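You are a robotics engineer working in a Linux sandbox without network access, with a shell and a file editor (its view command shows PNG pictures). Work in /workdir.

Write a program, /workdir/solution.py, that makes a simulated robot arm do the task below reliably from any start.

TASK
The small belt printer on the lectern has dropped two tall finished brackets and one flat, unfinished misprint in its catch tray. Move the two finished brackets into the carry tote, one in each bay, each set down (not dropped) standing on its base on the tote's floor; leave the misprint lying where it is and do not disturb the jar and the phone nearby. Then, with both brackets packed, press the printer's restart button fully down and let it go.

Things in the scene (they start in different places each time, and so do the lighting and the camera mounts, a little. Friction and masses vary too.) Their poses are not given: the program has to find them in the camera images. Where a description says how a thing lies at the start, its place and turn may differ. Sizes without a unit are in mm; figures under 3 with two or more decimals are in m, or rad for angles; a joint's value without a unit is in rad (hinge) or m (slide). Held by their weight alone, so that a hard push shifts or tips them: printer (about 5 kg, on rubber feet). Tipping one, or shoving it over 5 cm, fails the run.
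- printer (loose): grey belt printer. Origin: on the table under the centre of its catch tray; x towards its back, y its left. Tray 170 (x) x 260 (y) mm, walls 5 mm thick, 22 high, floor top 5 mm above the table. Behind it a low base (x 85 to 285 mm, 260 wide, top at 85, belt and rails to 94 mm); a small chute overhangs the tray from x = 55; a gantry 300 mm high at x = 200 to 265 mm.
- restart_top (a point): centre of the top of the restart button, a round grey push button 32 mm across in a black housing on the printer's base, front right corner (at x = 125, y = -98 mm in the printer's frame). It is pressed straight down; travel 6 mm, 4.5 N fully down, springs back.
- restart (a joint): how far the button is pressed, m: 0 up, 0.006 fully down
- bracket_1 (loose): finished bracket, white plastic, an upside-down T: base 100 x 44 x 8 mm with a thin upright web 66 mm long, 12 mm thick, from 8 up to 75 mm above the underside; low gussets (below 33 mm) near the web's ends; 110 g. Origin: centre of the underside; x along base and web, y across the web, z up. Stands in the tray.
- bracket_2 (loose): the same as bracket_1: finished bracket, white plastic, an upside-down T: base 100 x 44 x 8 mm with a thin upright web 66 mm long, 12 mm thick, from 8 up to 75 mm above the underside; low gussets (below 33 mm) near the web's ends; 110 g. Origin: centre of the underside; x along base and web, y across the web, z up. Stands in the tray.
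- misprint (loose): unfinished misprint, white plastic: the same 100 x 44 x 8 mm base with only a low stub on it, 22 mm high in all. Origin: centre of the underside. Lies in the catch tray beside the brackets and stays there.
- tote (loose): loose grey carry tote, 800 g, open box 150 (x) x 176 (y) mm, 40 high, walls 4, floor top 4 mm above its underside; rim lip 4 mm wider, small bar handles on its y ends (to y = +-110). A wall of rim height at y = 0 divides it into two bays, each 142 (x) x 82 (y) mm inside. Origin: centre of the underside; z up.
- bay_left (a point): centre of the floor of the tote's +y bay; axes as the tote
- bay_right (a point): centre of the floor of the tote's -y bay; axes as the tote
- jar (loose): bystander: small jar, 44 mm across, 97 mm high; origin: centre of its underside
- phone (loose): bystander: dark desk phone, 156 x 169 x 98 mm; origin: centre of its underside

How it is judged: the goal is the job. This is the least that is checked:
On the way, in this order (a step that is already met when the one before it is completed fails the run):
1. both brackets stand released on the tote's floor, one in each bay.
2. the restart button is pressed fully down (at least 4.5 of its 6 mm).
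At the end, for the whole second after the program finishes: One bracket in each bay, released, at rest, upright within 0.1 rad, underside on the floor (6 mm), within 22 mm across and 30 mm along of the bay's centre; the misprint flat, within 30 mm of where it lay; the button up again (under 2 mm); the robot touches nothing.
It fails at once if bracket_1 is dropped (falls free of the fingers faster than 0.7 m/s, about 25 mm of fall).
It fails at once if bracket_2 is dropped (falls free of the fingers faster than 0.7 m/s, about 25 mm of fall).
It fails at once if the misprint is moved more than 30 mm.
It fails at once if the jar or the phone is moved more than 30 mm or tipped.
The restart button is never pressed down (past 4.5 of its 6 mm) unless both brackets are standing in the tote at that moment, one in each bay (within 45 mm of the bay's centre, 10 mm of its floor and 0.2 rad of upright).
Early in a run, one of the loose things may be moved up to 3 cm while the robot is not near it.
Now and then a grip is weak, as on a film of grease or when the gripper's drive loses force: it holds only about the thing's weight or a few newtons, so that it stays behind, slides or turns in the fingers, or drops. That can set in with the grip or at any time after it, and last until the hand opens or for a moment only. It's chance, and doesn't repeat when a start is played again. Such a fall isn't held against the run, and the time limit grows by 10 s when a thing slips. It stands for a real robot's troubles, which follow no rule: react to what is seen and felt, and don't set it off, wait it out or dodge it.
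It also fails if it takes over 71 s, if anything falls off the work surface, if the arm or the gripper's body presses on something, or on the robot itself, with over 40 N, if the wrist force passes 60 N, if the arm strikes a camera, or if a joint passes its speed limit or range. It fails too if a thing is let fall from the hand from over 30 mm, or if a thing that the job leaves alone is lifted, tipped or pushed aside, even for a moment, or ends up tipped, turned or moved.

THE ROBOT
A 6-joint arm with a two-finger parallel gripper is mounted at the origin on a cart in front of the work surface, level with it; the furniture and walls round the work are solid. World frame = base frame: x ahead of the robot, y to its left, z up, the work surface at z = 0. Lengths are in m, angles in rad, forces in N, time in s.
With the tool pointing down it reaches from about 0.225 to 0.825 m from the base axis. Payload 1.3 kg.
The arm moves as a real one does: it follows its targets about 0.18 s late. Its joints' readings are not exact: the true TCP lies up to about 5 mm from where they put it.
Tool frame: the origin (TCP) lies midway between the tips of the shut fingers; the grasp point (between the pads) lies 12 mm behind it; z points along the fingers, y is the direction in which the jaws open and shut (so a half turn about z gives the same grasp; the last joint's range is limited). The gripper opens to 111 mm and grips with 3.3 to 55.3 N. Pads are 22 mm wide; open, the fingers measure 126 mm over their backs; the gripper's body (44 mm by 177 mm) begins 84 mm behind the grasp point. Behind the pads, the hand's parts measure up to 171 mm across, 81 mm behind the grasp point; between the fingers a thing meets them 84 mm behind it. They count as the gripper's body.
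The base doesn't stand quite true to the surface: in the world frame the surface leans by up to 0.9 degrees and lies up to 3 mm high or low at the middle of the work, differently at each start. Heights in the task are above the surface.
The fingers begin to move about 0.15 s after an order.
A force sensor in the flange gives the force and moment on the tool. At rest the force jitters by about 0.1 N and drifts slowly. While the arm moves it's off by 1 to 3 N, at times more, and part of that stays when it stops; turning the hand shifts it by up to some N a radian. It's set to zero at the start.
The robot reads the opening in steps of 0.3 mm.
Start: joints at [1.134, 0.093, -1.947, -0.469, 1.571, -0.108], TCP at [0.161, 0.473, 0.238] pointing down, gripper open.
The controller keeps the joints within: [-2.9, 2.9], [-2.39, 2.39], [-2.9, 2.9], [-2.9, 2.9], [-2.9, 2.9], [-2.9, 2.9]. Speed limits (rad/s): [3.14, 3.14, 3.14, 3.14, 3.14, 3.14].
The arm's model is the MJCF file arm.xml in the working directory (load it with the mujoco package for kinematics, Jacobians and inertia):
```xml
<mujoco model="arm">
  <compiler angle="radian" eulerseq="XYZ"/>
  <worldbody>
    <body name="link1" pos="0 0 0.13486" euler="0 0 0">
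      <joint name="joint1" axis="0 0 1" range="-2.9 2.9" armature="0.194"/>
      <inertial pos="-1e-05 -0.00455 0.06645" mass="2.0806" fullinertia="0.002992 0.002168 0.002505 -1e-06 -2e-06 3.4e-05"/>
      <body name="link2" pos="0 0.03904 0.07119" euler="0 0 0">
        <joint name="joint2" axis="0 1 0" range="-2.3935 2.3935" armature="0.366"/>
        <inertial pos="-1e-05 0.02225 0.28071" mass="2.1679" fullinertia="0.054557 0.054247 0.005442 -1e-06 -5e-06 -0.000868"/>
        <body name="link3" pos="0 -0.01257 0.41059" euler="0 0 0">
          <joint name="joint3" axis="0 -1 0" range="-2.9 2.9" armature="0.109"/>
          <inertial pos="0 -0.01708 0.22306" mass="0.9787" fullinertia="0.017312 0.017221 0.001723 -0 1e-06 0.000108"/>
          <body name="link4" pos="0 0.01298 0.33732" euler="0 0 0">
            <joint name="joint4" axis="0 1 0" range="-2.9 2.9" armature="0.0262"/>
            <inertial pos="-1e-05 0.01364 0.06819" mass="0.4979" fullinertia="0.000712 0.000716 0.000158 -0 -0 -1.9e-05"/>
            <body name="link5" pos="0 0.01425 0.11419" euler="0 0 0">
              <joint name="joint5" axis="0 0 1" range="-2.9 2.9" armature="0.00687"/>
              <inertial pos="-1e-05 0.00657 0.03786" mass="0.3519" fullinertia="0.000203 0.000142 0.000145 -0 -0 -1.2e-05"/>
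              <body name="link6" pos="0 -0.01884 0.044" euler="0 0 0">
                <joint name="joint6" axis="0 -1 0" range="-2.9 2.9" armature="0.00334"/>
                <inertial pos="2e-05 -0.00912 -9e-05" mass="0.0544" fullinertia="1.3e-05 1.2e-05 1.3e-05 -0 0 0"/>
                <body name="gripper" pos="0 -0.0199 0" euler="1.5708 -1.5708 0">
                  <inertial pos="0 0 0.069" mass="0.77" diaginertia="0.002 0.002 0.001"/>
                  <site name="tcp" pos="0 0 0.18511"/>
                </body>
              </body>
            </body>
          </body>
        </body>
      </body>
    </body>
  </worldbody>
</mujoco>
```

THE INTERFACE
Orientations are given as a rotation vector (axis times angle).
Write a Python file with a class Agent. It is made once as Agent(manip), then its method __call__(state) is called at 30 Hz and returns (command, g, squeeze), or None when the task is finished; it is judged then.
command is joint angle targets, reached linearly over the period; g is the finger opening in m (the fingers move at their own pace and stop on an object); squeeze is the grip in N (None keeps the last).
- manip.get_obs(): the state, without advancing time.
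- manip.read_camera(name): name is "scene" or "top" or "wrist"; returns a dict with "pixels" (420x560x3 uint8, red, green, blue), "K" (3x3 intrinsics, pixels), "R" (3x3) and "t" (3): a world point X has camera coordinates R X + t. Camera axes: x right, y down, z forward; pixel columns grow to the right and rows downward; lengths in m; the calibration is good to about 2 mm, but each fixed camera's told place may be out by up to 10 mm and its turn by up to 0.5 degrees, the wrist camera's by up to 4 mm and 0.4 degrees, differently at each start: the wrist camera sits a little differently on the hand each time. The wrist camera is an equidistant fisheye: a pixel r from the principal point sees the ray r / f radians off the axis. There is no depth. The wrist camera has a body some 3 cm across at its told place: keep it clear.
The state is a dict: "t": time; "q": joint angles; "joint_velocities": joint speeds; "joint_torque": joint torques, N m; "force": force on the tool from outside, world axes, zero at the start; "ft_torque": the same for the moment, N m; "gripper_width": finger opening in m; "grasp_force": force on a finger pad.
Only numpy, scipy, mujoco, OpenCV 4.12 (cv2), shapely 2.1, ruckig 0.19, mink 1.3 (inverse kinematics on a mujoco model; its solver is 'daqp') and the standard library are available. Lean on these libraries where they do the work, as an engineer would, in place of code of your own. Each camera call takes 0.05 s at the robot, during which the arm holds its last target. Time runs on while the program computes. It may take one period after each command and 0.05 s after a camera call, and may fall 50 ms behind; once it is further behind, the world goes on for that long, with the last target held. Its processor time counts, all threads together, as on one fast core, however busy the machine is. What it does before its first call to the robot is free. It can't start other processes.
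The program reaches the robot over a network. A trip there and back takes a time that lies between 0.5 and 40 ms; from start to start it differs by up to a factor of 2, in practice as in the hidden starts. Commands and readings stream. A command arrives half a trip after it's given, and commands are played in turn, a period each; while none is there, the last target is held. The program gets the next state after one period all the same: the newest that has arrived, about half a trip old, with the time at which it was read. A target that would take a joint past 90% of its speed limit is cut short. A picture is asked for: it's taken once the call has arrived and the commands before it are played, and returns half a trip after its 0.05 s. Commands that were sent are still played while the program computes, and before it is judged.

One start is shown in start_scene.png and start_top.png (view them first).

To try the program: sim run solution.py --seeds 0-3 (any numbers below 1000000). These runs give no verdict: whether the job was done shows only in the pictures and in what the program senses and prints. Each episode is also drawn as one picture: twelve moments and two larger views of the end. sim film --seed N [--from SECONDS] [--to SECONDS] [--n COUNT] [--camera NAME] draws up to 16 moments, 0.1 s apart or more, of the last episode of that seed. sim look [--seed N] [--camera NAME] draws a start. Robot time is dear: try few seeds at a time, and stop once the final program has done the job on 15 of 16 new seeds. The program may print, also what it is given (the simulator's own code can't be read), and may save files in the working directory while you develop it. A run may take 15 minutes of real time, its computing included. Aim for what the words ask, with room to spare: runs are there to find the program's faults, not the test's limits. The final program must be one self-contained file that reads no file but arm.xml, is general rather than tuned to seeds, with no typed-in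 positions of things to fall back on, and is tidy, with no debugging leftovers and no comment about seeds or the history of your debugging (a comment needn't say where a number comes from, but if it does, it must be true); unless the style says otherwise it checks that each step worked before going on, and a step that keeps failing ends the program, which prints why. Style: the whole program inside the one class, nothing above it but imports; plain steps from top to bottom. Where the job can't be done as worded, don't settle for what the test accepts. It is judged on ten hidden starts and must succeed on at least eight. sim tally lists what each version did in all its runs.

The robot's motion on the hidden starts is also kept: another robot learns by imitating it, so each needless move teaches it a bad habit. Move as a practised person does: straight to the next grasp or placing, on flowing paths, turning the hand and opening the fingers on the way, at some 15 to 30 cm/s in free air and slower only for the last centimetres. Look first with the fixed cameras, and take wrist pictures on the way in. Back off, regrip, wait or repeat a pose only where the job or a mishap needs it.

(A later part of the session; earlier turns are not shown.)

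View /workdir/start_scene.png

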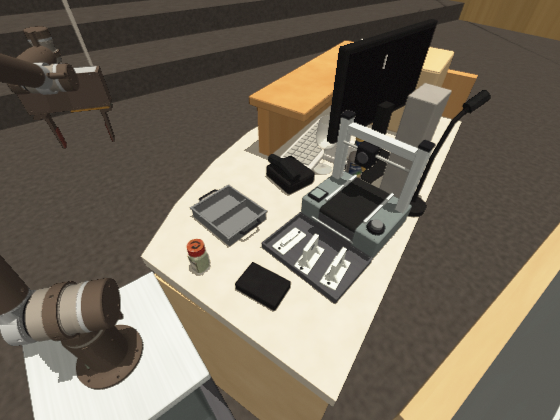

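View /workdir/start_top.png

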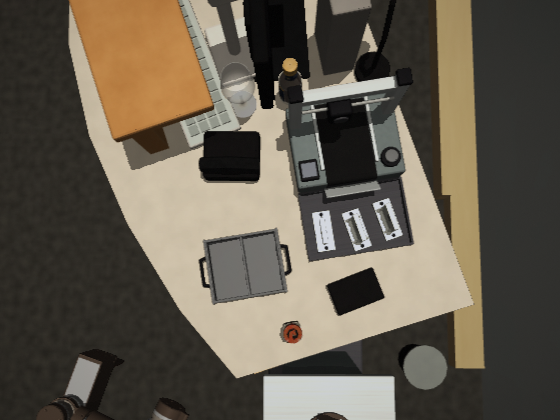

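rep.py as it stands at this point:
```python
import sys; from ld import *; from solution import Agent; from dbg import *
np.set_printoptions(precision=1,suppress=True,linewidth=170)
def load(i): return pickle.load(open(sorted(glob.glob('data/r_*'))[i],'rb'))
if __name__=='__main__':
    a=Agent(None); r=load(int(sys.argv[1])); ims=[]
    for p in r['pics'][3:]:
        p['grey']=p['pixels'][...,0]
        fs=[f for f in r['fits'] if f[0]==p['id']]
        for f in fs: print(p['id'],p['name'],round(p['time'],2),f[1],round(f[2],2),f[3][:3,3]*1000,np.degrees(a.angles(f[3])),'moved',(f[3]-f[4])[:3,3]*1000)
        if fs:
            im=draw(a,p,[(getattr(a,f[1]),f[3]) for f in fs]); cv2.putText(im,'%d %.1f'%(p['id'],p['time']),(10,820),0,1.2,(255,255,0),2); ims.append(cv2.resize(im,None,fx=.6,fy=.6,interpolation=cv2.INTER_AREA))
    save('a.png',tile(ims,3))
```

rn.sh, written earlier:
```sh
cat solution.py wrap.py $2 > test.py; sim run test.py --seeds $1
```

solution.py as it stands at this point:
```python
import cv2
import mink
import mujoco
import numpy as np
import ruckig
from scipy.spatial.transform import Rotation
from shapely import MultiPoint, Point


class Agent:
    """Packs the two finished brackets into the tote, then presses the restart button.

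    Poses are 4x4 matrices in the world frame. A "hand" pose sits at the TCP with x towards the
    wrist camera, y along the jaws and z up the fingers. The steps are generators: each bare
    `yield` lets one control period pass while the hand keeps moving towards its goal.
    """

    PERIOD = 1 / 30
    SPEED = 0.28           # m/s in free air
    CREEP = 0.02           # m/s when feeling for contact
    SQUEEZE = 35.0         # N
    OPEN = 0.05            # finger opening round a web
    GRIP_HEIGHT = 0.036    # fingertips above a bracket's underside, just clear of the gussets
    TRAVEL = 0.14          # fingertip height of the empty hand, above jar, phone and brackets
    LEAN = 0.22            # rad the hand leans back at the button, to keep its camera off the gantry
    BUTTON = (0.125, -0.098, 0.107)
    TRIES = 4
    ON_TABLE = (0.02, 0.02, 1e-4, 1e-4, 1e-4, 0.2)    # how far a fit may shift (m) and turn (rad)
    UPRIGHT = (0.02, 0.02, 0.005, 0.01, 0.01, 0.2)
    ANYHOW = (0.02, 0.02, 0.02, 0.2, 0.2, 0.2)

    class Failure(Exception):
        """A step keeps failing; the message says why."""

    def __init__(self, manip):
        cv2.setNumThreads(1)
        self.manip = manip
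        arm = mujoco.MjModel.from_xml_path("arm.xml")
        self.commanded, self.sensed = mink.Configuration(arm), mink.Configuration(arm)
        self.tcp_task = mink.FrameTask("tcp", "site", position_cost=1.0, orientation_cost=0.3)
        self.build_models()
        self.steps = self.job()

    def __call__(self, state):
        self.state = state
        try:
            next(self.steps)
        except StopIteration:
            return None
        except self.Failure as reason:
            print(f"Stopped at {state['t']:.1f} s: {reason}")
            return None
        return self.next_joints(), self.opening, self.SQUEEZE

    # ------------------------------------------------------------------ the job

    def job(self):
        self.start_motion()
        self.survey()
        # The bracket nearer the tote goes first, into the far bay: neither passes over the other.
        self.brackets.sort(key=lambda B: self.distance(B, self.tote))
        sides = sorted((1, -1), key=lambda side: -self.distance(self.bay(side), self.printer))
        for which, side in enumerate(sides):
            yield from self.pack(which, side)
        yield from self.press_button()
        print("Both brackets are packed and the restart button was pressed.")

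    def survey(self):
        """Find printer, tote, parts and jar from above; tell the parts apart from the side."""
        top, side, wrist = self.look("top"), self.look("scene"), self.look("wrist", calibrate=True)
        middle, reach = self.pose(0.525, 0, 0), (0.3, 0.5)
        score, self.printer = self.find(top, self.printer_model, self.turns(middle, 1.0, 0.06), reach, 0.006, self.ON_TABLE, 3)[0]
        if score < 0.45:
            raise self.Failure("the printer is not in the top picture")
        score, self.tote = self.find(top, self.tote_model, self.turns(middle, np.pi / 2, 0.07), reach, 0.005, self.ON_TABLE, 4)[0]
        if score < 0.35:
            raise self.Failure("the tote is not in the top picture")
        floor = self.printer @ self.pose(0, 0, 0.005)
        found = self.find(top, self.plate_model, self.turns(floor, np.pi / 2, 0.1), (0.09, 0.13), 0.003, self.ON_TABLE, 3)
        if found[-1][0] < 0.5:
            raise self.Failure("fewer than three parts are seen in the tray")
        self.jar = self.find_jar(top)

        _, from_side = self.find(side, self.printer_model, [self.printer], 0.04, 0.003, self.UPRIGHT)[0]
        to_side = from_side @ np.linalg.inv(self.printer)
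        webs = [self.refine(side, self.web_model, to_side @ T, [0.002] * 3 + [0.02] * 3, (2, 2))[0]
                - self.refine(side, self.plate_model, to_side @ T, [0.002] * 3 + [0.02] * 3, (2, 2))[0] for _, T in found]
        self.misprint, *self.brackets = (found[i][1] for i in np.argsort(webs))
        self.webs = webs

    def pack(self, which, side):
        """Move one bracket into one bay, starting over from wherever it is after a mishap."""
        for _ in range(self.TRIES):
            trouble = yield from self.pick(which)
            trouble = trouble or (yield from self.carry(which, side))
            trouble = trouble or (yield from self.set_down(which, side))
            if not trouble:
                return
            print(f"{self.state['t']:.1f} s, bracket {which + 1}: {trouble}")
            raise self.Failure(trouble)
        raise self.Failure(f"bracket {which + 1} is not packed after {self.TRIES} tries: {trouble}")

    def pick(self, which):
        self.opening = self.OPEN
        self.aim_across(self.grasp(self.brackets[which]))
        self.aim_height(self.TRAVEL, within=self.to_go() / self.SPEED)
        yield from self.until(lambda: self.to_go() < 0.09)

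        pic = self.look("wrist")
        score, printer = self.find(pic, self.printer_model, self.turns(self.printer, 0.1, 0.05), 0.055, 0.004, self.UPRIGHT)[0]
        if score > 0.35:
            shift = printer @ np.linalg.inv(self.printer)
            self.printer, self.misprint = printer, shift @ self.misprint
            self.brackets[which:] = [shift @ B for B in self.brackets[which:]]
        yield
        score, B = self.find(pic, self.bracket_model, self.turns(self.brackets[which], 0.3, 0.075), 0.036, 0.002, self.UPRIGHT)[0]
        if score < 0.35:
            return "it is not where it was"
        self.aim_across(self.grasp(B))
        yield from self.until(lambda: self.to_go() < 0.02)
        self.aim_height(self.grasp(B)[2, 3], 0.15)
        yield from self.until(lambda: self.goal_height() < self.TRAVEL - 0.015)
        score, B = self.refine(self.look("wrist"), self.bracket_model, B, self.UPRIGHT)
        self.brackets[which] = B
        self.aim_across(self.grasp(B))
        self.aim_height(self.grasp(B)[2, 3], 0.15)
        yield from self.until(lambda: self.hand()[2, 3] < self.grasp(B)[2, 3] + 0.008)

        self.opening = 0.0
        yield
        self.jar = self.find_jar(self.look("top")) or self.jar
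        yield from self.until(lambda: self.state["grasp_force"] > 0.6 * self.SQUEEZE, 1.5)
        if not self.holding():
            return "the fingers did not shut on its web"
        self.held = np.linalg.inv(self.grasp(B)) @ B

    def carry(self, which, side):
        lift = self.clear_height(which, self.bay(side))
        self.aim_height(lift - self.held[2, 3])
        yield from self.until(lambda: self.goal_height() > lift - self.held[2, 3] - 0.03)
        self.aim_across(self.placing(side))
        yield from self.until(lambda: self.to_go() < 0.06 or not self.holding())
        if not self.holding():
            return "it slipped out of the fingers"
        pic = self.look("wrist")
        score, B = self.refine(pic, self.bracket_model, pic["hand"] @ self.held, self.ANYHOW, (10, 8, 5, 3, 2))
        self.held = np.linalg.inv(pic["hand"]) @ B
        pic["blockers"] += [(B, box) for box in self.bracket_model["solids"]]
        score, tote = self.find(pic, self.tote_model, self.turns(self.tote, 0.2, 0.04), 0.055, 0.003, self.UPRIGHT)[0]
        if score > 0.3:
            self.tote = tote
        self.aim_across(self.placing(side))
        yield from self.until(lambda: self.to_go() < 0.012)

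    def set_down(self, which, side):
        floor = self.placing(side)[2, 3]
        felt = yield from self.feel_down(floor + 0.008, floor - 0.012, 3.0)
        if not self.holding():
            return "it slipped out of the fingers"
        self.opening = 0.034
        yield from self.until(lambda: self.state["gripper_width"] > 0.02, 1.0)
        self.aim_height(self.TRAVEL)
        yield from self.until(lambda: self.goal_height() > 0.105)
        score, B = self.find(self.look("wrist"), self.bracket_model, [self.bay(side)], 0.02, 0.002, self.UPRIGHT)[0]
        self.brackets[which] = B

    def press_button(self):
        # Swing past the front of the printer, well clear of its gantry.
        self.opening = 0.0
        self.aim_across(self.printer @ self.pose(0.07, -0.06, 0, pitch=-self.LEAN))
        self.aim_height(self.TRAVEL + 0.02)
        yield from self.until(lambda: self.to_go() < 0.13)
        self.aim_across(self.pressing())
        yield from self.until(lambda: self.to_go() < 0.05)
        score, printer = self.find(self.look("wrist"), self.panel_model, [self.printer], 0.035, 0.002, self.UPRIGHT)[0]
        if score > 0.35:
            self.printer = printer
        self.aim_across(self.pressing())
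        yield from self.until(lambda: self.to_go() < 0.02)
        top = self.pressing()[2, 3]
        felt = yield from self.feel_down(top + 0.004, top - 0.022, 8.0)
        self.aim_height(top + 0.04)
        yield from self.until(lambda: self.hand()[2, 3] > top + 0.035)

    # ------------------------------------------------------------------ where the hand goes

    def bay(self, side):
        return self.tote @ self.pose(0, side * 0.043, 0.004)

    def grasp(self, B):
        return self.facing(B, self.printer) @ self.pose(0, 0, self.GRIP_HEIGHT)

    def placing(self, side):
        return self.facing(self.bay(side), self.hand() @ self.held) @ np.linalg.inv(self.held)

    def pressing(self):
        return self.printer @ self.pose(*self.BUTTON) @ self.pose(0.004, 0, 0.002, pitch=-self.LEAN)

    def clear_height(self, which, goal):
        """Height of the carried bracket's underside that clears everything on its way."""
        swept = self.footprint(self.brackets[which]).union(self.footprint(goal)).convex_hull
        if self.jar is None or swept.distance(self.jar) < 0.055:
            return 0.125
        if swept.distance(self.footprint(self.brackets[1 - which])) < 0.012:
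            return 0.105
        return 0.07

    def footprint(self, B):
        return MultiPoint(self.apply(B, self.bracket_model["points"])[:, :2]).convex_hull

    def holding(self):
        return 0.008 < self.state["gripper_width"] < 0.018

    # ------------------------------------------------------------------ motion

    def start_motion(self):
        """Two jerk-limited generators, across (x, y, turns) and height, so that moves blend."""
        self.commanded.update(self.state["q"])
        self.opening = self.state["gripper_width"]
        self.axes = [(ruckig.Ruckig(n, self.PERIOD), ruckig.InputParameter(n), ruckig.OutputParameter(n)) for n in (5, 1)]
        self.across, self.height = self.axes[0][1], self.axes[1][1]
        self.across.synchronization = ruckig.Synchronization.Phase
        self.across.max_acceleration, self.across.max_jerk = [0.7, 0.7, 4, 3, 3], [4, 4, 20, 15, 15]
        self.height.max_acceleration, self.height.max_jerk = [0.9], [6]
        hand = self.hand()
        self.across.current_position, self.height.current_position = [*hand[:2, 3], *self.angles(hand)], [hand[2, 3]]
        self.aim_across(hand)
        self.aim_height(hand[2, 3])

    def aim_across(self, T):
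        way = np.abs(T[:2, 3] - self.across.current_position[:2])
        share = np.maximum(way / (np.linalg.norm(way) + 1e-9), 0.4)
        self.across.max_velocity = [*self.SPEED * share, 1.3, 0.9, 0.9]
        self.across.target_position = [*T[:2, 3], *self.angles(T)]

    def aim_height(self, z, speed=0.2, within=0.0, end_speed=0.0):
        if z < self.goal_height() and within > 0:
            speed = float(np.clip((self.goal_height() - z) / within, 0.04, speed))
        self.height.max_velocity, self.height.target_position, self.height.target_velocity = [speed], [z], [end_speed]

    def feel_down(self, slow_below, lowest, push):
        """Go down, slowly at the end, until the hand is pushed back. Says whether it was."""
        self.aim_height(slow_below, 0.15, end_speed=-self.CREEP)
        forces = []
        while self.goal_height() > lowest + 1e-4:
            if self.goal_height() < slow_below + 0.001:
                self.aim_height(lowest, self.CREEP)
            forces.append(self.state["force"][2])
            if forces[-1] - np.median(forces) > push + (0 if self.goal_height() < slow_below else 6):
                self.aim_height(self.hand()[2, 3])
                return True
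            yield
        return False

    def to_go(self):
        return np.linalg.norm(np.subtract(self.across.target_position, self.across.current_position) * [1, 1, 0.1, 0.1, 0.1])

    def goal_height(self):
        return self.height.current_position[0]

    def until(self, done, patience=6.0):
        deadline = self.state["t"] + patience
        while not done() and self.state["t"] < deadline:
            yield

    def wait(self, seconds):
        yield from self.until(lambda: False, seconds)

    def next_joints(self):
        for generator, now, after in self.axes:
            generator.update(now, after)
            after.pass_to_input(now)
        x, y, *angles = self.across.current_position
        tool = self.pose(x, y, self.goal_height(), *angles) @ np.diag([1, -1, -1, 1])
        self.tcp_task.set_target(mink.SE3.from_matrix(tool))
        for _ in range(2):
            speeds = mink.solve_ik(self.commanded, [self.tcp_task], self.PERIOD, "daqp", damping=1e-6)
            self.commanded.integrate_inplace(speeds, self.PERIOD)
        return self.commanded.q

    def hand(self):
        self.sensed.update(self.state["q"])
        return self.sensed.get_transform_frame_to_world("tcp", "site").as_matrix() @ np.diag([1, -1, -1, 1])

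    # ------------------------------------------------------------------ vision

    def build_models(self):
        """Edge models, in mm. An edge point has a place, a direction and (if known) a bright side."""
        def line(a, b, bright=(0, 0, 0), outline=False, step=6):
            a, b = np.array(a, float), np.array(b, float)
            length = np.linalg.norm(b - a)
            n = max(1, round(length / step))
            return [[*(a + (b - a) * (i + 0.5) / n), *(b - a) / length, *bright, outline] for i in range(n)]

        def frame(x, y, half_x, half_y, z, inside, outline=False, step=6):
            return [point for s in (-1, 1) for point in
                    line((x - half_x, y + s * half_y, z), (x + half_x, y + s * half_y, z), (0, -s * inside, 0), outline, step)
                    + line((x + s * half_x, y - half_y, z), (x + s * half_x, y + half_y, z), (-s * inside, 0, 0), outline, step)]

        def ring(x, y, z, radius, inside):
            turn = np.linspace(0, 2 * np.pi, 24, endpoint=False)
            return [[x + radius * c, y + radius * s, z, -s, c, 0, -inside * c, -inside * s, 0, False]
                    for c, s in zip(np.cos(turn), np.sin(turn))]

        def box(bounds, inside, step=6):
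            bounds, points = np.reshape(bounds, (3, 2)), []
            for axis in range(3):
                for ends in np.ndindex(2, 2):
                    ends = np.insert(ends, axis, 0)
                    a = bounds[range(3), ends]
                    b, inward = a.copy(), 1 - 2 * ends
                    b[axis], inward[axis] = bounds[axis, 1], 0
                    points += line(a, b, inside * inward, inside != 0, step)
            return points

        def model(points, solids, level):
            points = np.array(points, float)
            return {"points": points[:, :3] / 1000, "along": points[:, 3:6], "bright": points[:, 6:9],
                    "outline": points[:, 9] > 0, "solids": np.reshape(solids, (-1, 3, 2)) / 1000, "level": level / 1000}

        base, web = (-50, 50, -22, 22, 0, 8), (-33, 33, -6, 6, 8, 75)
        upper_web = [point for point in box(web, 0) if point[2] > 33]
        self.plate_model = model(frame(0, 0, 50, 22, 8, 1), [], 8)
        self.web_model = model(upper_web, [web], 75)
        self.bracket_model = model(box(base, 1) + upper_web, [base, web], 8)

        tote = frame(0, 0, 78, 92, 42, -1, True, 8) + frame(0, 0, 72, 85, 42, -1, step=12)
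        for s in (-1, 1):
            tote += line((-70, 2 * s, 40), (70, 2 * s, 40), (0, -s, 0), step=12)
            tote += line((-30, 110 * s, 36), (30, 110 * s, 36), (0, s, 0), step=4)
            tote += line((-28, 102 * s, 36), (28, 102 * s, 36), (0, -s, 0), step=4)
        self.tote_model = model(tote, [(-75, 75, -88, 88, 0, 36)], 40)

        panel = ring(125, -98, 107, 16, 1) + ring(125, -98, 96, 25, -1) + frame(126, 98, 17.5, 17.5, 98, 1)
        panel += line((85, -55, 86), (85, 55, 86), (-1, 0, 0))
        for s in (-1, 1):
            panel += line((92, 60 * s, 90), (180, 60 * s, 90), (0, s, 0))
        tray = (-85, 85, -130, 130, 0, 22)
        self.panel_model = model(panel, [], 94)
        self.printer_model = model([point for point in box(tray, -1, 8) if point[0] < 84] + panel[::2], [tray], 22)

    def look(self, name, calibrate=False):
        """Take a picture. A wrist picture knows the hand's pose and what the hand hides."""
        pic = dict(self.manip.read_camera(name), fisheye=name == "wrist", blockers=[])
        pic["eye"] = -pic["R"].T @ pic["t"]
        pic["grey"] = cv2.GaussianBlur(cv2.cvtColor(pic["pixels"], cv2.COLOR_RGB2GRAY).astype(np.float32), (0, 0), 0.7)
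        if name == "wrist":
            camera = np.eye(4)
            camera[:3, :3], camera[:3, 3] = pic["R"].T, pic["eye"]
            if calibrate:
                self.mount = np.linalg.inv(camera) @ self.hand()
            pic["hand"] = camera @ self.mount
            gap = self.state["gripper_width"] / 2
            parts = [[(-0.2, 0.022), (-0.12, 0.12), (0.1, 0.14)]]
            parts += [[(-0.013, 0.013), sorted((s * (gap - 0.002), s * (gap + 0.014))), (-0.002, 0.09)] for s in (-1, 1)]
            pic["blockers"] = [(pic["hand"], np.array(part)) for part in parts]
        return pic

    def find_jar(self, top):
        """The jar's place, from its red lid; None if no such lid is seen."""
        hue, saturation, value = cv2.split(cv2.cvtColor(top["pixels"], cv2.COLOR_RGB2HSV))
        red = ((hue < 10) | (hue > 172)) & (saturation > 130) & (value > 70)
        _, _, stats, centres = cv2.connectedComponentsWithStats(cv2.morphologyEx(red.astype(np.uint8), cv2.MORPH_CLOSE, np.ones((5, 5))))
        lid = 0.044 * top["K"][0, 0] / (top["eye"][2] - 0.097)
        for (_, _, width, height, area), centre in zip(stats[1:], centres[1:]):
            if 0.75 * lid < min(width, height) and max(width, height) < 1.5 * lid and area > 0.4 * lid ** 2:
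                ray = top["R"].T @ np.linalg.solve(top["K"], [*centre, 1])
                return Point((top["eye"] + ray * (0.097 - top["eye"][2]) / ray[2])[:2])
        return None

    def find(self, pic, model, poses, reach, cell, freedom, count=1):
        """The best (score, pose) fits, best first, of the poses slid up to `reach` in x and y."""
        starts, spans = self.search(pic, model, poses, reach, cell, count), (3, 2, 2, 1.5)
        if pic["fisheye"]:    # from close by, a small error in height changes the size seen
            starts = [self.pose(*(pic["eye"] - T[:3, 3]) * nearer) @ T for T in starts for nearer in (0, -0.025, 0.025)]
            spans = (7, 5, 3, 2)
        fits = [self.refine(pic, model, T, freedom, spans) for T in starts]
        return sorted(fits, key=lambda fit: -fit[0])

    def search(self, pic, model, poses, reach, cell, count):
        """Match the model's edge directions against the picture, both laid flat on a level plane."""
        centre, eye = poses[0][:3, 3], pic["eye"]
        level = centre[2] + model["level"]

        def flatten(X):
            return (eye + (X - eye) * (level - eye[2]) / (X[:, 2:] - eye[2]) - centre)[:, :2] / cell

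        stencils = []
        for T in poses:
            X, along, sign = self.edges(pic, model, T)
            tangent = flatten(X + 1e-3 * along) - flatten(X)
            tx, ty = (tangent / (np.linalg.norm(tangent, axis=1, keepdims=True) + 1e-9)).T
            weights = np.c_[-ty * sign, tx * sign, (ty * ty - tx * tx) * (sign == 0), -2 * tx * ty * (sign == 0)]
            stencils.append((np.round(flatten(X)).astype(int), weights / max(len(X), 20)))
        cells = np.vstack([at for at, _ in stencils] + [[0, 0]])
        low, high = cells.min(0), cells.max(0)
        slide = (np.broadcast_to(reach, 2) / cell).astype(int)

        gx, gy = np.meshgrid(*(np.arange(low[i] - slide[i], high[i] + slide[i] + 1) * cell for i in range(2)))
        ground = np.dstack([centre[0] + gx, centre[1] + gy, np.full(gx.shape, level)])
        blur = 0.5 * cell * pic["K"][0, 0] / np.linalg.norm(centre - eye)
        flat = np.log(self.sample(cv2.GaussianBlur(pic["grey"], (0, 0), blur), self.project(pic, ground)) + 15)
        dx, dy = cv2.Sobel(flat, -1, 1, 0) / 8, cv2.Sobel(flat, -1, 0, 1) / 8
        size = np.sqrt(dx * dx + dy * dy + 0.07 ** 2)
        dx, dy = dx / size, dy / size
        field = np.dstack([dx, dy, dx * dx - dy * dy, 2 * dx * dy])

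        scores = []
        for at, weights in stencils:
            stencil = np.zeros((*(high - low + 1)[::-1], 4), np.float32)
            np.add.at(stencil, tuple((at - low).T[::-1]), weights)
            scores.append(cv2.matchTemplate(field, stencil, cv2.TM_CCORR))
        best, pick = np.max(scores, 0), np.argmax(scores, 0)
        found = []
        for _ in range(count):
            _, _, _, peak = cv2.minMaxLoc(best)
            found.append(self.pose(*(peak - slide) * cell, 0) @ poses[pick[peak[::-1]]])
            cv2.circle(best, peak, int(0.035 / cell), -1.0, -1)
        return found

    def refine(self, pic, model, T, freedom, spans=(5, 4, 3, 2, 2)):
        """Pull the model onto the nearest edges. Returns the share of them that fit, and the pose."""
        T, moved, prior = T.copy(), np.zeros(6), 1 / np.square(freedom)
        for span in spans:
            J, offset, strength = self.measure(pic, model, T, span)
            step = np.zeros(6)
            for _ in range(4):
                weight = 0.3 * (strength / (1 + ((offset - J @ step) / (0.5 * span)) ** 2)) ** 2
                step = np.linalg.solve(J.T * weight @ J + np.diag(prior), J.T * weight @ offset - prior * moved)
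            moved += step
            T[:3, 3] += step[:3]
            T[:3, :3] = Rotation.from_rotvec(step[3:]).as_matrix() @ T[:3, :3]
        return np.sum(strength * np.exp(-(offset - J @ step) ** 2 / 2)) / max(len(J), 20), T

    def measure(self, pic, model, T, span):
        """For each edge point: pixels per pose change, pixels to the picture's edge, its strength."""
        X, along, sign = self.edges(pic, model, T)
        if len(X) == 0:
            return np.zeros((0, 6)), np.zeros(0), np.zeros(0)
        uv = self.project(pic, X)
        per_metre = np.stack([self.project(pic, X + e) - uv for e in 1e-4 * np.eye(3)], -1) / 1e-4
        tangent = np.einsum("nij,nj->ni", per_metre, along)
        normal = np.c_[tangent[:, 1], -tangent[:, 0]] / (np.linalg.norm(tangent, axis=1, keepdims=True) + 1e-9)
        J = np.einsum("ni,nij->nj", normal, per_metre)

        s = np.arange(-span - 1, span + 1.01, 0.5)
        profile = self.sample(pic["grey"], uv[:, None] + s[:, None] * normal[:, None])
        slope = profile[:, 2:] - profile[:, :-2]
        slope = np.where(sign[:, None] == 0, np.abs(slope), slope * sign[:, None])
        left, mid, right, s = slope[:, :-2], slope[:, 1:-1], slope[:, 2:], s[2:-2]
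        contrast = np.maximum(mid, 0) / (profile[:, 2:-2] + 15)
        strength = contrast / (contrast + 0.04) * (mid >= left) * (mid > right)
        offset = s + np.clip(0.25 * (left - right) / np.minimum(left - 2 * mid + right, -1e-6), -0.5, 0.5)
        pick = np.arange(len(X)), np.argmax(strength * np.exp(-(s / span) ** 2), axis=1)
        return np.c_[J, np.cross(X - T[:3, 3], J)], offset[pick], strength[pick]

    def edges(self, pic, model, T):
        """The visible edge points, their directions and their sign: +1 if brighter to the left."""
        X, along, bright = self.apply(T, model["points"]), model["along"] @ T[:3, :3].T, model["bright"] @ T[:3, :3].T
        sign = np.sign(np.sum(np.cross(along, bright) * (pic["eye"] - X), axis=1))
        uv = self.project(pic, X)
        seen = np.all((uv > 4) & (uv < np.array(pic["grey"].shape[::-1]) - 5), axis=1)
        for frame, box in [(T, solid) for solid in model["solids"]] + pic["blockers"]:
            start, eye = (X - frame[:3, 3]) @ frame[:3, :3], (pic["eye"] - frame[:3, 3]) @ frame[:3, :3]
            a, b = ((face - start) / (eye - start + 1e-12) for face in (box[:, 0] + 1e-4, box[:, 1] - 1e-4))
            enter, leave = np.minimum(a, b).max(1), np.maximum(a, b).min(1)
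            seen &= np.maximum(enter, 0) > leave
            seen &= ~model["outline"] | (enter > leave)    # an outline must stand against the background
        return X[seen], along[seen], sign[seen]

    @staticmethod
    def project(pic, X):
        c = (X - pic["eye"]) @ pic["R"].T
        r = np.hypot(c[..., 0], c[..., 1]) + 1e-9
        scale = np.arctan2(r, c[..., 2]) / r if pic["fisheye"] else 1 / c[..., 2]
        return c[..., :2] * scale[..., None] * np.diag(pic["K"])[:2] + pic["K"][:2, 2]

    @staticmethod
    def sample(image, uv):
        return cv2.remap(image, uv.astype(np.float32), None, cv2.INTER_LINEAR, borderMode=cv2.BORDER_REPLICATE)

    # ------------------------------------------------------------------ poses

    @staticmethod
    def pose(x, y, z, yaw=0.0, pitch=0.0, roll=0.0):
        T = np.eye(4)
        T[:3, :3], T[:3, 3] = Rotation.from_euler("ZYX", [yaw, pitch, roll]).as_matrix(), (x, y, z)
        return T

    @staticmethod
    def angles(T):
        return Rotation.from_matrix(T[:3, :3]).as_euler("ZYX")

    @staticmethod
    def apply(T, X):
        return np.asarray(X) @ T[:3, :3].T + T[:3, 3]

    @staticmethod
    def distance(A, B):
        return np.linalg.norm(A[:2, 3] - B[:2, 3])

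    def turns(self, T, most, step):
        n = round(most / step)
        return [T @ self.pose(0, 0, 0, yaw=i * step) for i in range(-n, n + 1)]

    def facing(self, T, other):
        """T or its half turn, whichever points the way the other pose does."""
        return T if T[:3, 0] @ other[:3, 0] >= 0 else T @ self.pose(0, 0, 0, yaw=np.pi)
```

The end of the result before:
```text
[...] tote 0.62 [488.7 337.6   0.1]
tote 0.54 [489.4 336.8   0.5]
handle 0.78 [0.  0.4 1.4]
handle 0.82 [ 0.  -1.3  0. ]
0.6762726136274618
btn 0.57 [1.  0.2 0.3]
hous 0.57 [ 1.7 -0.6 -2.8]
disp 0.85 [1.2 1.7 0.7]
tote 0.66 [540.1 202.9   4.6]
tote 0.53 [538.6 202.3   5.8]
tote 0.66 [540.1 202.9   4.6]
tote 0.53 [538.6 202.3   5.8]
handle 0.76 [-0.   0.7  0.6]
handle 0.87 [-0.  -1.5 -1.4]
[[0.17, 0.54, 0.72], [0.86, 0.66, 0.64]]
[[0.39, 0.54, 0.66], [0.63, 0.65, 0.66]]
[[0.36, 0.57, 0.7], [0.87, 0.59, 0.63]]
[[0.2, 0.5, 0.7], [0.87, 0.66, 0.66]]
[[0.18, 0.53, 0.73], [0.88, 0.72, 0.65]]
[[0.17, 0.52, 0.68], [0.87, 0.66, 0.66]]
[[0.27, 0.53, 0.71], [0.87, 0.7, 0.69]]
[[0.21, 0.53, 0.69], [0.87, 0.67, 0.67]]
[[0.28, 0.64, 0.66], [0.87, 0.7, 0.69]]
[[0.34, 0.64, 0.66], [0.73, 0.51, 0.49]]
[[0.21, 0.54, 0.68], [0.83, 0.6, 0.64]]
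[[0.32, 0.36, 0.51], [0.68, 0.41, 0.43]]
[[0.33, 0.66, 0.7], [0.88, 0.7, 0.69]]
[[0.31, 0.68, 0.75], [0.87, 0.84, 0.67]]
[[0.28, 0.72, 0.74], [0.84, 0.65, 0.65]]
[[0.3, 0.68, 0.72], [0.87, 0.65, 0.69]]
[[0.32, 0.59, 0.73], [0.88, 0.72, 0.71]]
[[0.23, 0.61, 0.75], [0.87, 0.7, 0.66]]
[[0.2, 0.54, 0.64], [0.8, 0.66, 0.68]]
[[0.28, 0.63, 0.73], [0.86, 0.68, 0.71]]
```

```bash
cd /workdir; sh rn.sh 1-6 | grep -v drawn; cat > sm.py <<'E'
from rep import *
a=Agent(None)
for i in range(-int(sys.argv[1]),0):
    r=load(i); print('---',i,sorted(glob.glob('data/r_*'))[i])
    best={}
    for f in r['fits']:
        if r['pics'][f[0]]['name']=='wrist' and f[2]>best.get(f[:2],(0,0,-1))[2]: best[f[:2]]=f
    for f in best.values():
        p=r['pics'][f[0]]; H=np.linalg.inv(p['hand'])@f[3]
        print(f[0],'%.1f'%p['time'],f[1][:7],'%.2f'%f[2],f[3][:3,3]*1000,np.degrees(a.angles(f[3])),('HELD',H[:3,3]*1000) if np.linalg.norm(H[:3,3])<.065 else '')
E
python sm.py 6
```

```text
seed 1: ran (24.74 s, 0.44 s of it while the program computed)
  peaks (forces smoothed over 0.04 s; joint_speed as a share of its limit): {'wrist_N': 24.37, 'joint_speed': 0.23}
  printed:
    Both brackets are packed and the restart button was pressed.
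    r_1799215714865352932.pkl in tote: [[15.2, 44.8, 0.9], [4.0, -42.6, 4.2]]
seed 2: ran (21.6 s, 0.45 s of it while the program computed)
  peaks (forces smoothed over 0.04 s; joint_speed as a share of its limit): {'wrist_N': 22.47, 'joint_speed': 0.28}
  printed:
    Both brackets are packed and the restart button was pressed.
    r_1799215720932086831.pkl in tote: [[4.4, 45.9, 7.0], [3.9, -39.8, 8.7]]
seed 3: ran (22.55 s, 0.44 s of it while the program computed)
  peaks (forces smoothed over 0.04 s; joint_speed as a share of its limit): {'wrist_N': 26.1, 'joint_speed': 0.31}
  printed:
    Both brackets are packed and the restart button was pressed.
    r_1799215712085579023.pkl in tote: [[-0.4, 50.0, 2.4], [3.5, -40.0, 2.0]]
seed 4: ran (22.35 s, 0.47 s of it while the program computed)
  peaks (forces smoothed over 0.04 s; joint_speed as a share of its limit): {'wrist_N': 22.14, 'joint_speed': 0.24}
  printed:
    Both brackets are packed and the restart button was pressed.
    r_1799215716403070255.pkl in tote: [[2.7, 44.4, 2.9], [4.3, -41.2, 3.9]]
seed 5: ran (23.22 s, 0.58 s of it while the program computed)
  peaks (forces smoothed over 0.04 s; joint_speed as a share of its limit): {'wrist_N': 23.99, 'joint_speed': 0.29}
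  printed:
    Both brackets are packed and the restart button was pressed.
    r_1799215749497594999.pkl in tote: [[2.7, 44.1, 0.8], [3.4, -40.6, 0.0]]
seed 6: ran (21.6 s, 0.55 s of it while the program computed)
  peaks (forces smoothed over 0.04 s; joint_speed as a share of its limit): {'wrist_N': 23.43, 'joint_speed': 0.27}
  printed:
    Both brackets are packed and the restart button was pressed.
    r_1799215746083636068.pkl in tote: [[3.6, 44.5, 2.4], [4.1, -42.8, 3.4]]
6 run
--- -6 data/r_1799215712085579023.pkl
3 2.3 printer 0.77 [470.6 -13.9  -1.2] [ 7.4 -0.  -0. ] 
3 2.3 bracket 0.69 [438.6  65.1   2.2] [-1.3 -0.4 -0.1] 
4 3.0 bracket 0.60 [439.5  66.3   2.7] [-0.4 -0.4  0.2] 
6 6.2 bracket 0.51 [471.9 229.7 119.8] [-11.3  -1.7   0.1] ('HELD', array([ -0.9,   0.5, -38. ]))
6 6.2 tote_mo 0.57 [512.  300.4  -3.6] [-20.   -0.    0.3] 
7 9.0 bracket 0.49 [530.1 343.6   4.6] [-20.4  -0.1   0.5] 
8 10.3 printer 0.63 [473.  -13.1   0.8] [ 7.5 -0.1  0.2] 
8 10.3 bracket 0.59 [452.5 -24.5  -3.7] [ 6.8 -0.2  0. ] 
9 11.0 bracket 0.62 [455.7 -20.8   1. ] [ 7.8 -0.3  0.2] 
11 14.1 bracket 0.46 [474.8 155.9 120.3] [-8.9 -1.5  0.5] ('HELD', array([ -1.1,   0. , -37.1]))
11 14.1 tote_mo 0.57 [513.4 296.5   1.5] [-20.1  -0.3   0.8] 
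12 17.1 bracket 0.52 [502.9 257.7   3. ] [-20.4  -0.3   1. ] 
13 18.6 panel_m 0.67 [468.3 -14.9   1.1] [7.5 0.2 0.2] 
--- -5 data/r_1799215714865352932.pkl
3 2.4 printer 0.74 [490.7 -42.   -8.1] [-4.4 -0.  -0. ] 
3 2.4 bracket 0.53 [480.   40.7  -3.8] [-3.3 -0.1 -0.3] 
4 3.1 bracket 0.20 [478.5  40.6  -4.2] [-3.6 -0.1 -0.3] 
6 6.5 bracket 0.55 [469.1 286.3 133.6] [6.  0.  0.3] ('HELD', array([ -1.6,   3.1, -27.8]))
6 6.5 tote_mo 0.64 [512.5 327.4   1.1] [10.9  0.   0.2] 
7 9.8 bracket 0.46 [520.1 374.5   0.8] [11.8  0.   0.5] 
8 11.6 printer 0.54 [492.8 -37.6  -2.8] [-4.4 -0.  -0.1] 
8 11.6 bracket 0.46 [ 463.4 -131.3   -6.6] [-6.6 -0.1 -0.3] 
9 12.3 bracket 0.18 [ 464.5 -130.7   -6.6] [-6.4 -0.1 -0.3] 
11 15.9 bracket 0.55 [503.5 187.1 133.2] [ 7.  -0.   0.4] ('HELD', array([ -1.6,   3.1, -28.1]))
11 15.9 tote_mo 0.63 [513.6 327.6  -1. ] [10.9 -0.1  1.1] 
12 19.0 bracket 0.64 [525.6 286.4   2.5] [10.9 -0.2  0.8] 
13 20.8 panel_m 0.57 [495.1 -39.9  -0.7] [-4.4 -0.  -0.2] 
--- -4 data/r_1799215716403070255.pkl
3 2.5 printer 0.86 [526.9 -39.4   8.2] [-8.5  0.   0. ] 
3 2.5 bracket 0.58 [519.2  44.7   2.9] [-9.5  0.  -0.2] 
4 3.2 bracket 0.73 [518.6  46.    3.6] [-9.2  0.   0.1] 
6 5.9 bracket 0.67 [449.4 196.1  67.9] [ 2.6 -0.7  0.2] ('HELD', array([ -1.3,   0.3, -37.5]))
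6 5.9 tote_mo 0.61 [440.6 241.    0.2] [10.5  0.   0.3] 
7 8.7 bracket 0.70 [436.2 285.6   2.1] [10.4 -0.1  0.5] 
8 10.2 printer 0.75 [527.5 -42.3   3.2] [-8.6  0.1  0.1] 
8 10.2 bracket 0.52 [ 495.6 -126.8    6.1] [-16.1   0.1  -0. ] 
9 10.8 bracket 0.75 [ 496.1 -124.1    4.5] [-16.1   0.    0.1] 
11 14.1 bracket 0.56 [462.   99.9 121.1] [ 2.9 -0.8  0.3] ('HELD', array([ -1.5,  -0.4, -40. ]))
11 14.1 tote_mo 0.66 [441.6 241.4  -1.4] [10.4 -0.2  0.8] 
12 17.0 bracket 0.69 [453.2 201.6   1.9] [10.1 -0.3  0.6] 
13 18.7 panel_m 0.59 [526.6 -43.    0.3] [-8.4  0.2 -0. ] 
--- -3 data/r_1799215720932086831.pkl
3 2.5 printer 0.83 [503.6 -37.1   7.9] [-1.9 -0.1  0. ] 
3 2.5 bracket 0.77 [483.   47.7   3.1] [-12.7  -0.3  -0.2] 
4 3.1 bracket 0.32 [482.3  49.1   2.9] [-17.1  -0.2  -0. ] 
6 5.9 bracket 0.58 [496.8 252.6  70.3] [-15.1  -0.8   0.5] ('HELD', array([ -1.2,  -0.1, -36.7]))
6 5.9 tote_mo 0.37 [508.  323.7   1.2] [-14.   -0.2   0.2] 
7 8.4 bracket 0.61 [522.2 366.6   4.3] [-14.   -0.2   0.8] 
8 9.9 printer 0.66 [506.9 -38.4  -2.1] [-1.6 -0.1  0.3] 
8 9.9 bracket 0.69 [483.7 -42.9  -2.8] [ 5.6 -0.3  0.1] 
9 10.5 bracket 0.72 [486.3 -38.4   0.7] [ 6.1 -0.5  0.4] 
11 13.5 bracket 0.51 [490.7 173.7  66.7] [-8.  -0.3  1. ] ('HELD', array([ -1.8,  -0.2, -38.8]))
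11 13.5 tote_mo 0.45 [507.1 323.2  -3. ] [-13.7  -0.1   0.4] 
12 16.0 bracket 0.66 [501.5 283.5   5.4] [-13.7  -0.1   0.3] 
13 17.8 panel_m 0.62 [501.8 -38.3  -1. ] [-1.5  0.3  0.4] 
--- -2 data/r_1799215746083636068.pkl
3 2.3 printer 0.88 [471.   16.6   6. ] [ 6.7  0.  -0. ] 
3 2.3 bracket 0.61 [436.1  94.5   3.4] [14.5 -0.  -0.3] 
4 2.9 bracket 0.23 [435.2  94.    5.7] [14.6 -0.1 -0.3] 
6 5.8 bracket 0.60 [398.9 218.4 123.5] [20.6 -0.3  0.6] ('HELD', array([ -1.8,  -0.9, -36.4]))
6 5.8 tote_mo 0.62 [424.9 290.7   7.3] [24.4 -0.   0.5] 
7 9.0 bracket 0.63 [410.5 332.4   6.9] [24.8 -0.1  0.8] ('HELD', array([  5.5,   0.5, -64. ]))
8 10.2 printer 0.80 [468.9  16.3   2.1] [ 6.7 -0.2  0.3] 
8 10.2 bracket 0.57 [455.4   0.2  -2.5] [ 2.8 -0.2  0.1] 
9 10.8 bracket 0.19 [455.3   0.9  -3.1] [-1.  -0.1  0.1] 
11 13.6 bracket 0.64 [445.6 145.7  80.4] [13.6 -0.6  0.2] ('HELD', array([ -2.6,  -1.2, -26.2]))
11 13.6 tote_mo 0.65 [425.7 290.5   4.2] [24.5  0.   0.5] 
12 16.1 bracket 0.66 [447.2 253.2   7.2] [24.6 -0.1  0.8] 
13 17.6 panel_m 0.58 [470.9  15.6   4.7] [6.8 0.  0.1] 
--- -1 data/r_1799215749497594999.pkl
3 2.5 printer 0.87 [496.4 -30.2  -2.9] [ 0.8 -0.1 -0. ] 
3 2.5 bracket 0.65 [474.1  54.2   0.7] [10.6 -0.2 -0.4] 
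4 3.2 bracket 0.65 [474.   56.3   1. ] [11.  -0.4  0.2] 
6 6.2 bracket 0.61 [476.5 217.  114.7] [-1.7 -1.   0.9] ('HELD', array([ -2. ,  -0.5, -43.1]))
6 6.2 tote_mo 0.52 [461.7 299.1   4.5] [-8.1  0.   0.2] 
7 9.4 bracket 0.54 [470.1 343.    3.5] [-7.3 -0.   0.6] 
8 10.8 printer 0.73 [494.  -31.   -8.7] [ 0.9 -0.4  0.3] 
8 10.8 bracket 0.63 [468.3 -33.8  -5.5] [10.9 -0.5 -0.2] 
9 11.4 bracket 0.70 [470.7 -28.7  -1.1] [11.3 -0.5  0.5] 
11 14.5 bracket 0.62 [461.5 143.5 121. ] [-1.4 -2.5  0.4] ('HELD', array([  1.6,  -1.2, -38.9]))
11 14.5 tote_mo 0.53 [461.5 299.6   2.5] [-7.7  0.1  0.2] 
12 17.6 bracket 0.61 [459.4 258.9   2.4] [-7.7 -0.   0.9] 
13 19.4 panel_m 0.60 [497.1 -31.3  -3.4] [ 0.9 -0.2  0.3]
```

```bash
cd /workdir; cat > v2.py <<'E'
from rep import *
a=Agent(None); ims=[]
for t in sys.argv[1:]:
    i,k=map(int,t.split(':')); r=load(i); p=r['pics'][k]; p['grey']=p['pixels'][...,0]; best={}
    for f in r['fits']:
        if f[0]==k and f[2]>best.get(f[1],(0,0,-1))[2]: best[f[1]]=f
    im=cv2.resize(p['pixels'],None,fx=1.2,fy=1.2)
    for f in best.values():
        X,_,sg=a.edges(p,getattr(a,f[1]),f[3])
        for u,s in zip(a.project(p,X),sg): cv2.circle(im,(int((u[0]+.5)*1.2),int((u[1]+.5)*1.2)),1,(255,0,0) if s else (0,160,255),-1)
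    cv2.putText(im,t,(10,490),0,1,(255,255,0),2); ims.append(im)
save('a.png',tile(ims,3))
E
python v2.py -5:3 -5:4 -5:9 -3:3 -3:4 -3:6 -2:8 -2:9 -1:8
```

View /workdir/a.png

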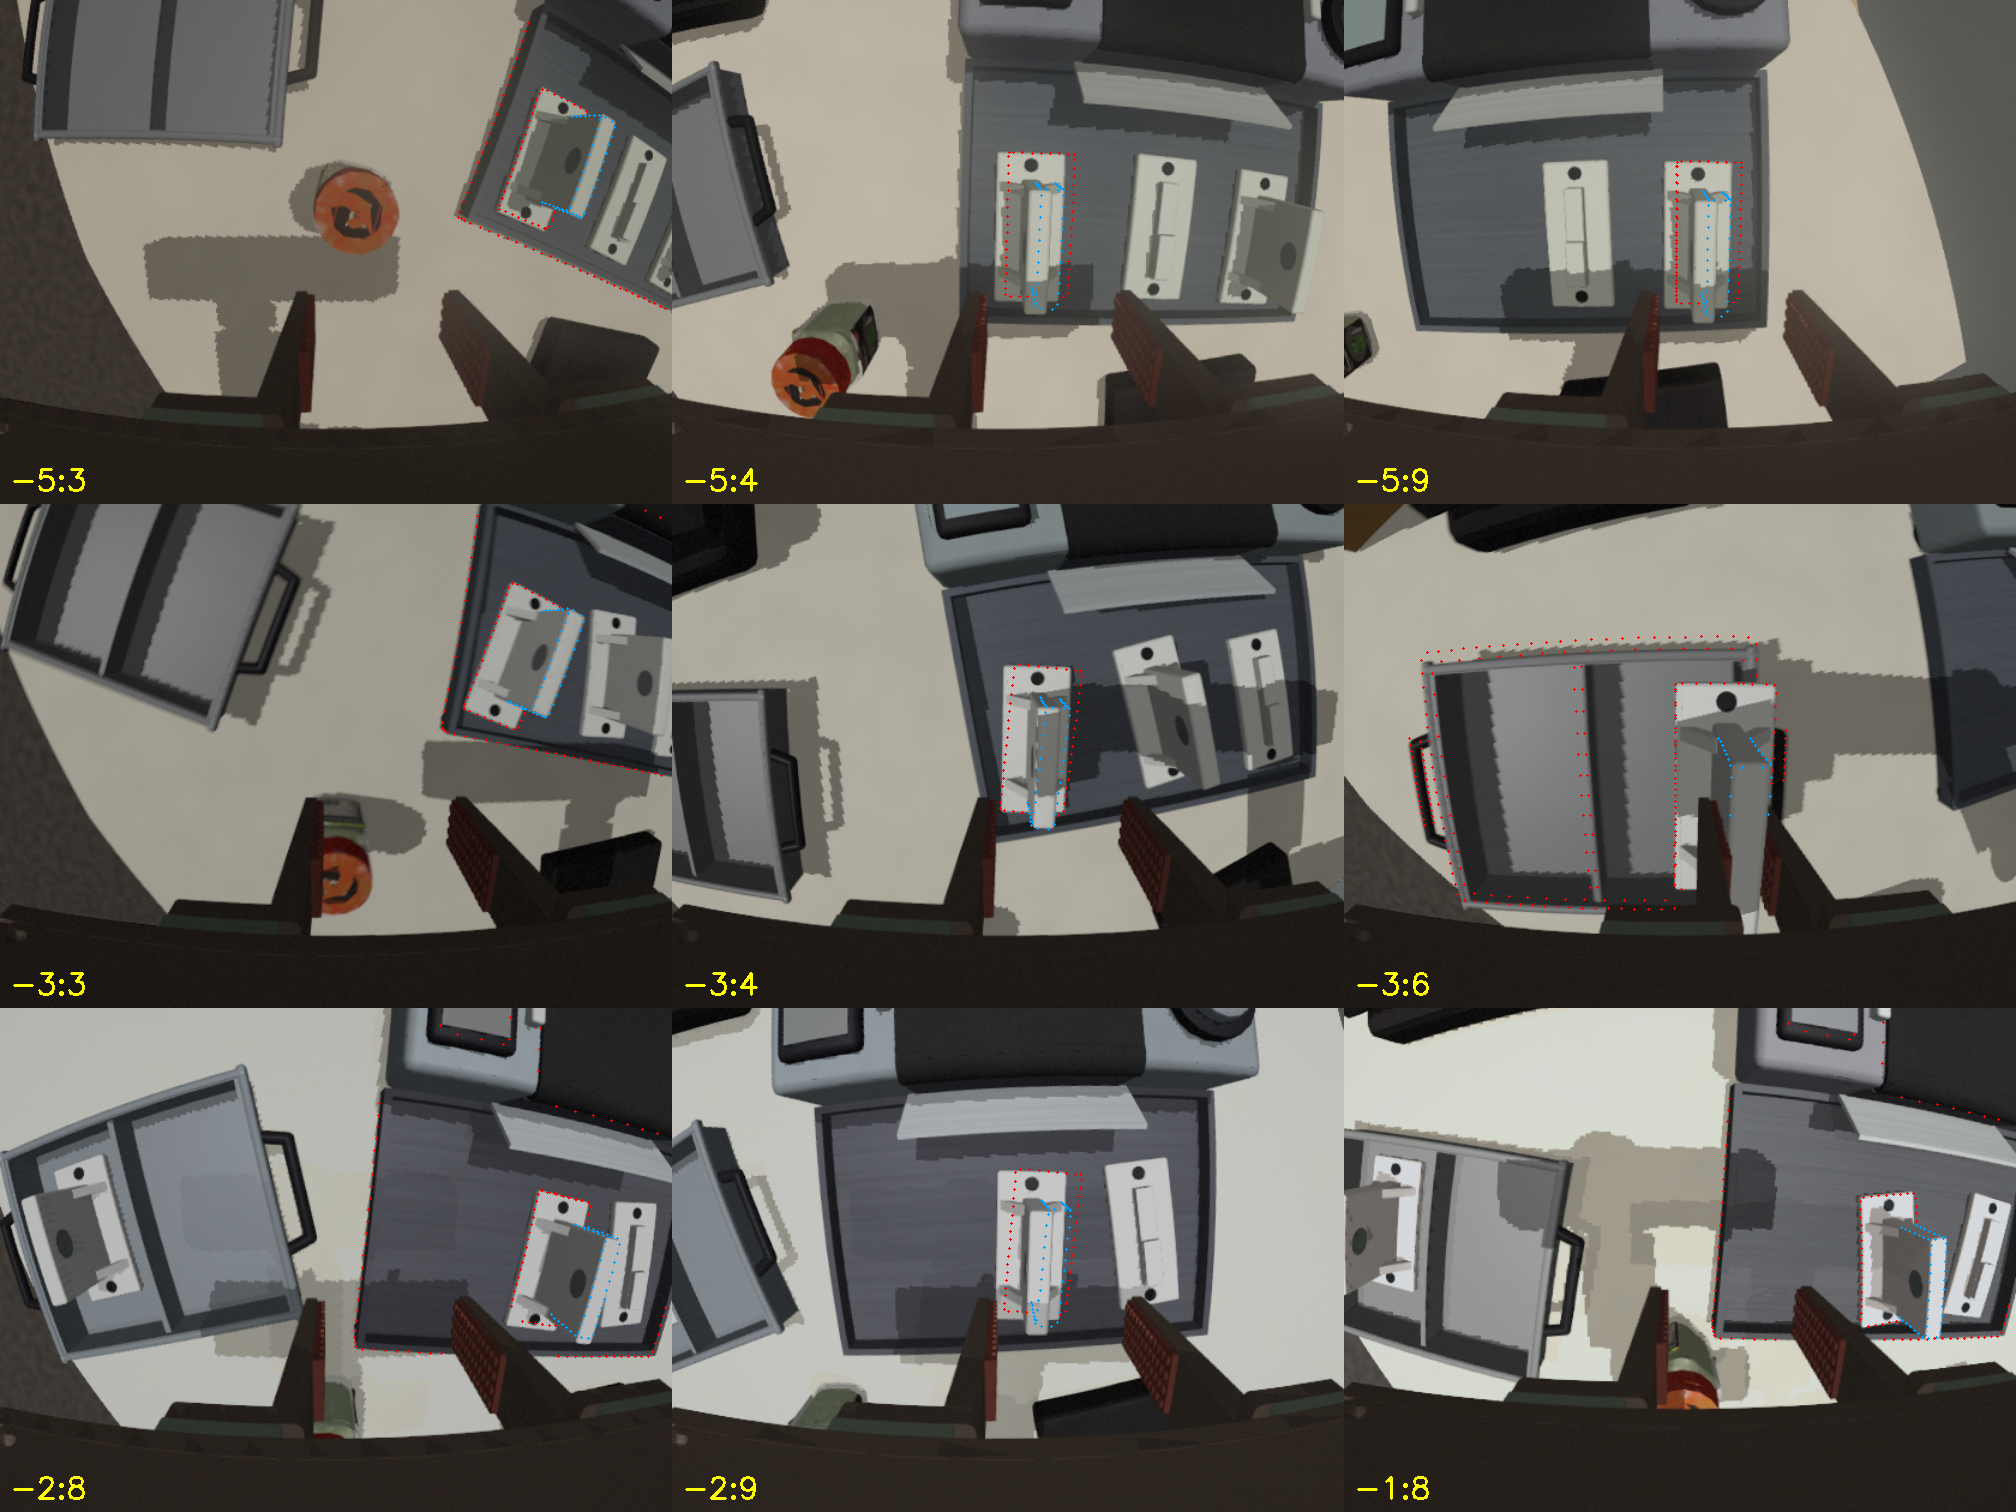

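```bash
cd /workdir; cat > t8.py <<'E'
from rep import *
a=Agent(None); ims=[]
def grey(p): p['grey']=cv2.GaussianBlur(cv2.cvtColor(p["pixels"], cv2.COLOR_RGB2GRAY).astype(np.float32), (0, 0), 0.7); return p
def ortho(p,T,fn,u0,u1,v0,v1,k=5):
    U,Vv=np.meshgrid(np.arange(u0,u1,1/k),np.arange(v1,v0,-1/k))
    im=a.sample(p['pixels'],a.project(p,a.apply(T,np.dstack(fn(U,Vv))/1000)))
    for u in range(u0,u1,10):
        for v in range(v0,v1,10): cv2.circle(im,((u-u0)*k,(v1-v)*k),1,(255,0,0),-1)
        cv2.putText(im,str(u),((u-u0)*k,10),0,.4,(255,0,0))
    for v in range(v0,v1,10): cv2.putText(im,str(v),(0,(v1-v)*k),0,.4,(255,0,0))
    return im
for i,k in ((-3,3),(-6,3),(-3,8)):
    r=load(i); f=max([f for f in r['fits'] if f[0]==k and f[1]=='bracket_model'],key=lambda f:f[2])
    ims.append(ortho(r['pics'][k],f[3],lambda u,v:(u,0*u+6,v),-60,60,0,90))
for i,k in ((-4,4),(-4,9),(-3,9)):
    r=load(i); f=max([f for f in r['fits'] if f[0]==k and f[1]=='bracket_model'],key=lambda f:f[2])
    ims.append(ortho(r['pics'][k],f[3],lambda u,v:(u,v,0*u+8),-60,60,-40,50))
save('a.png',tile(ims,3))
E
python t8.py
```

View /workdir/a.png

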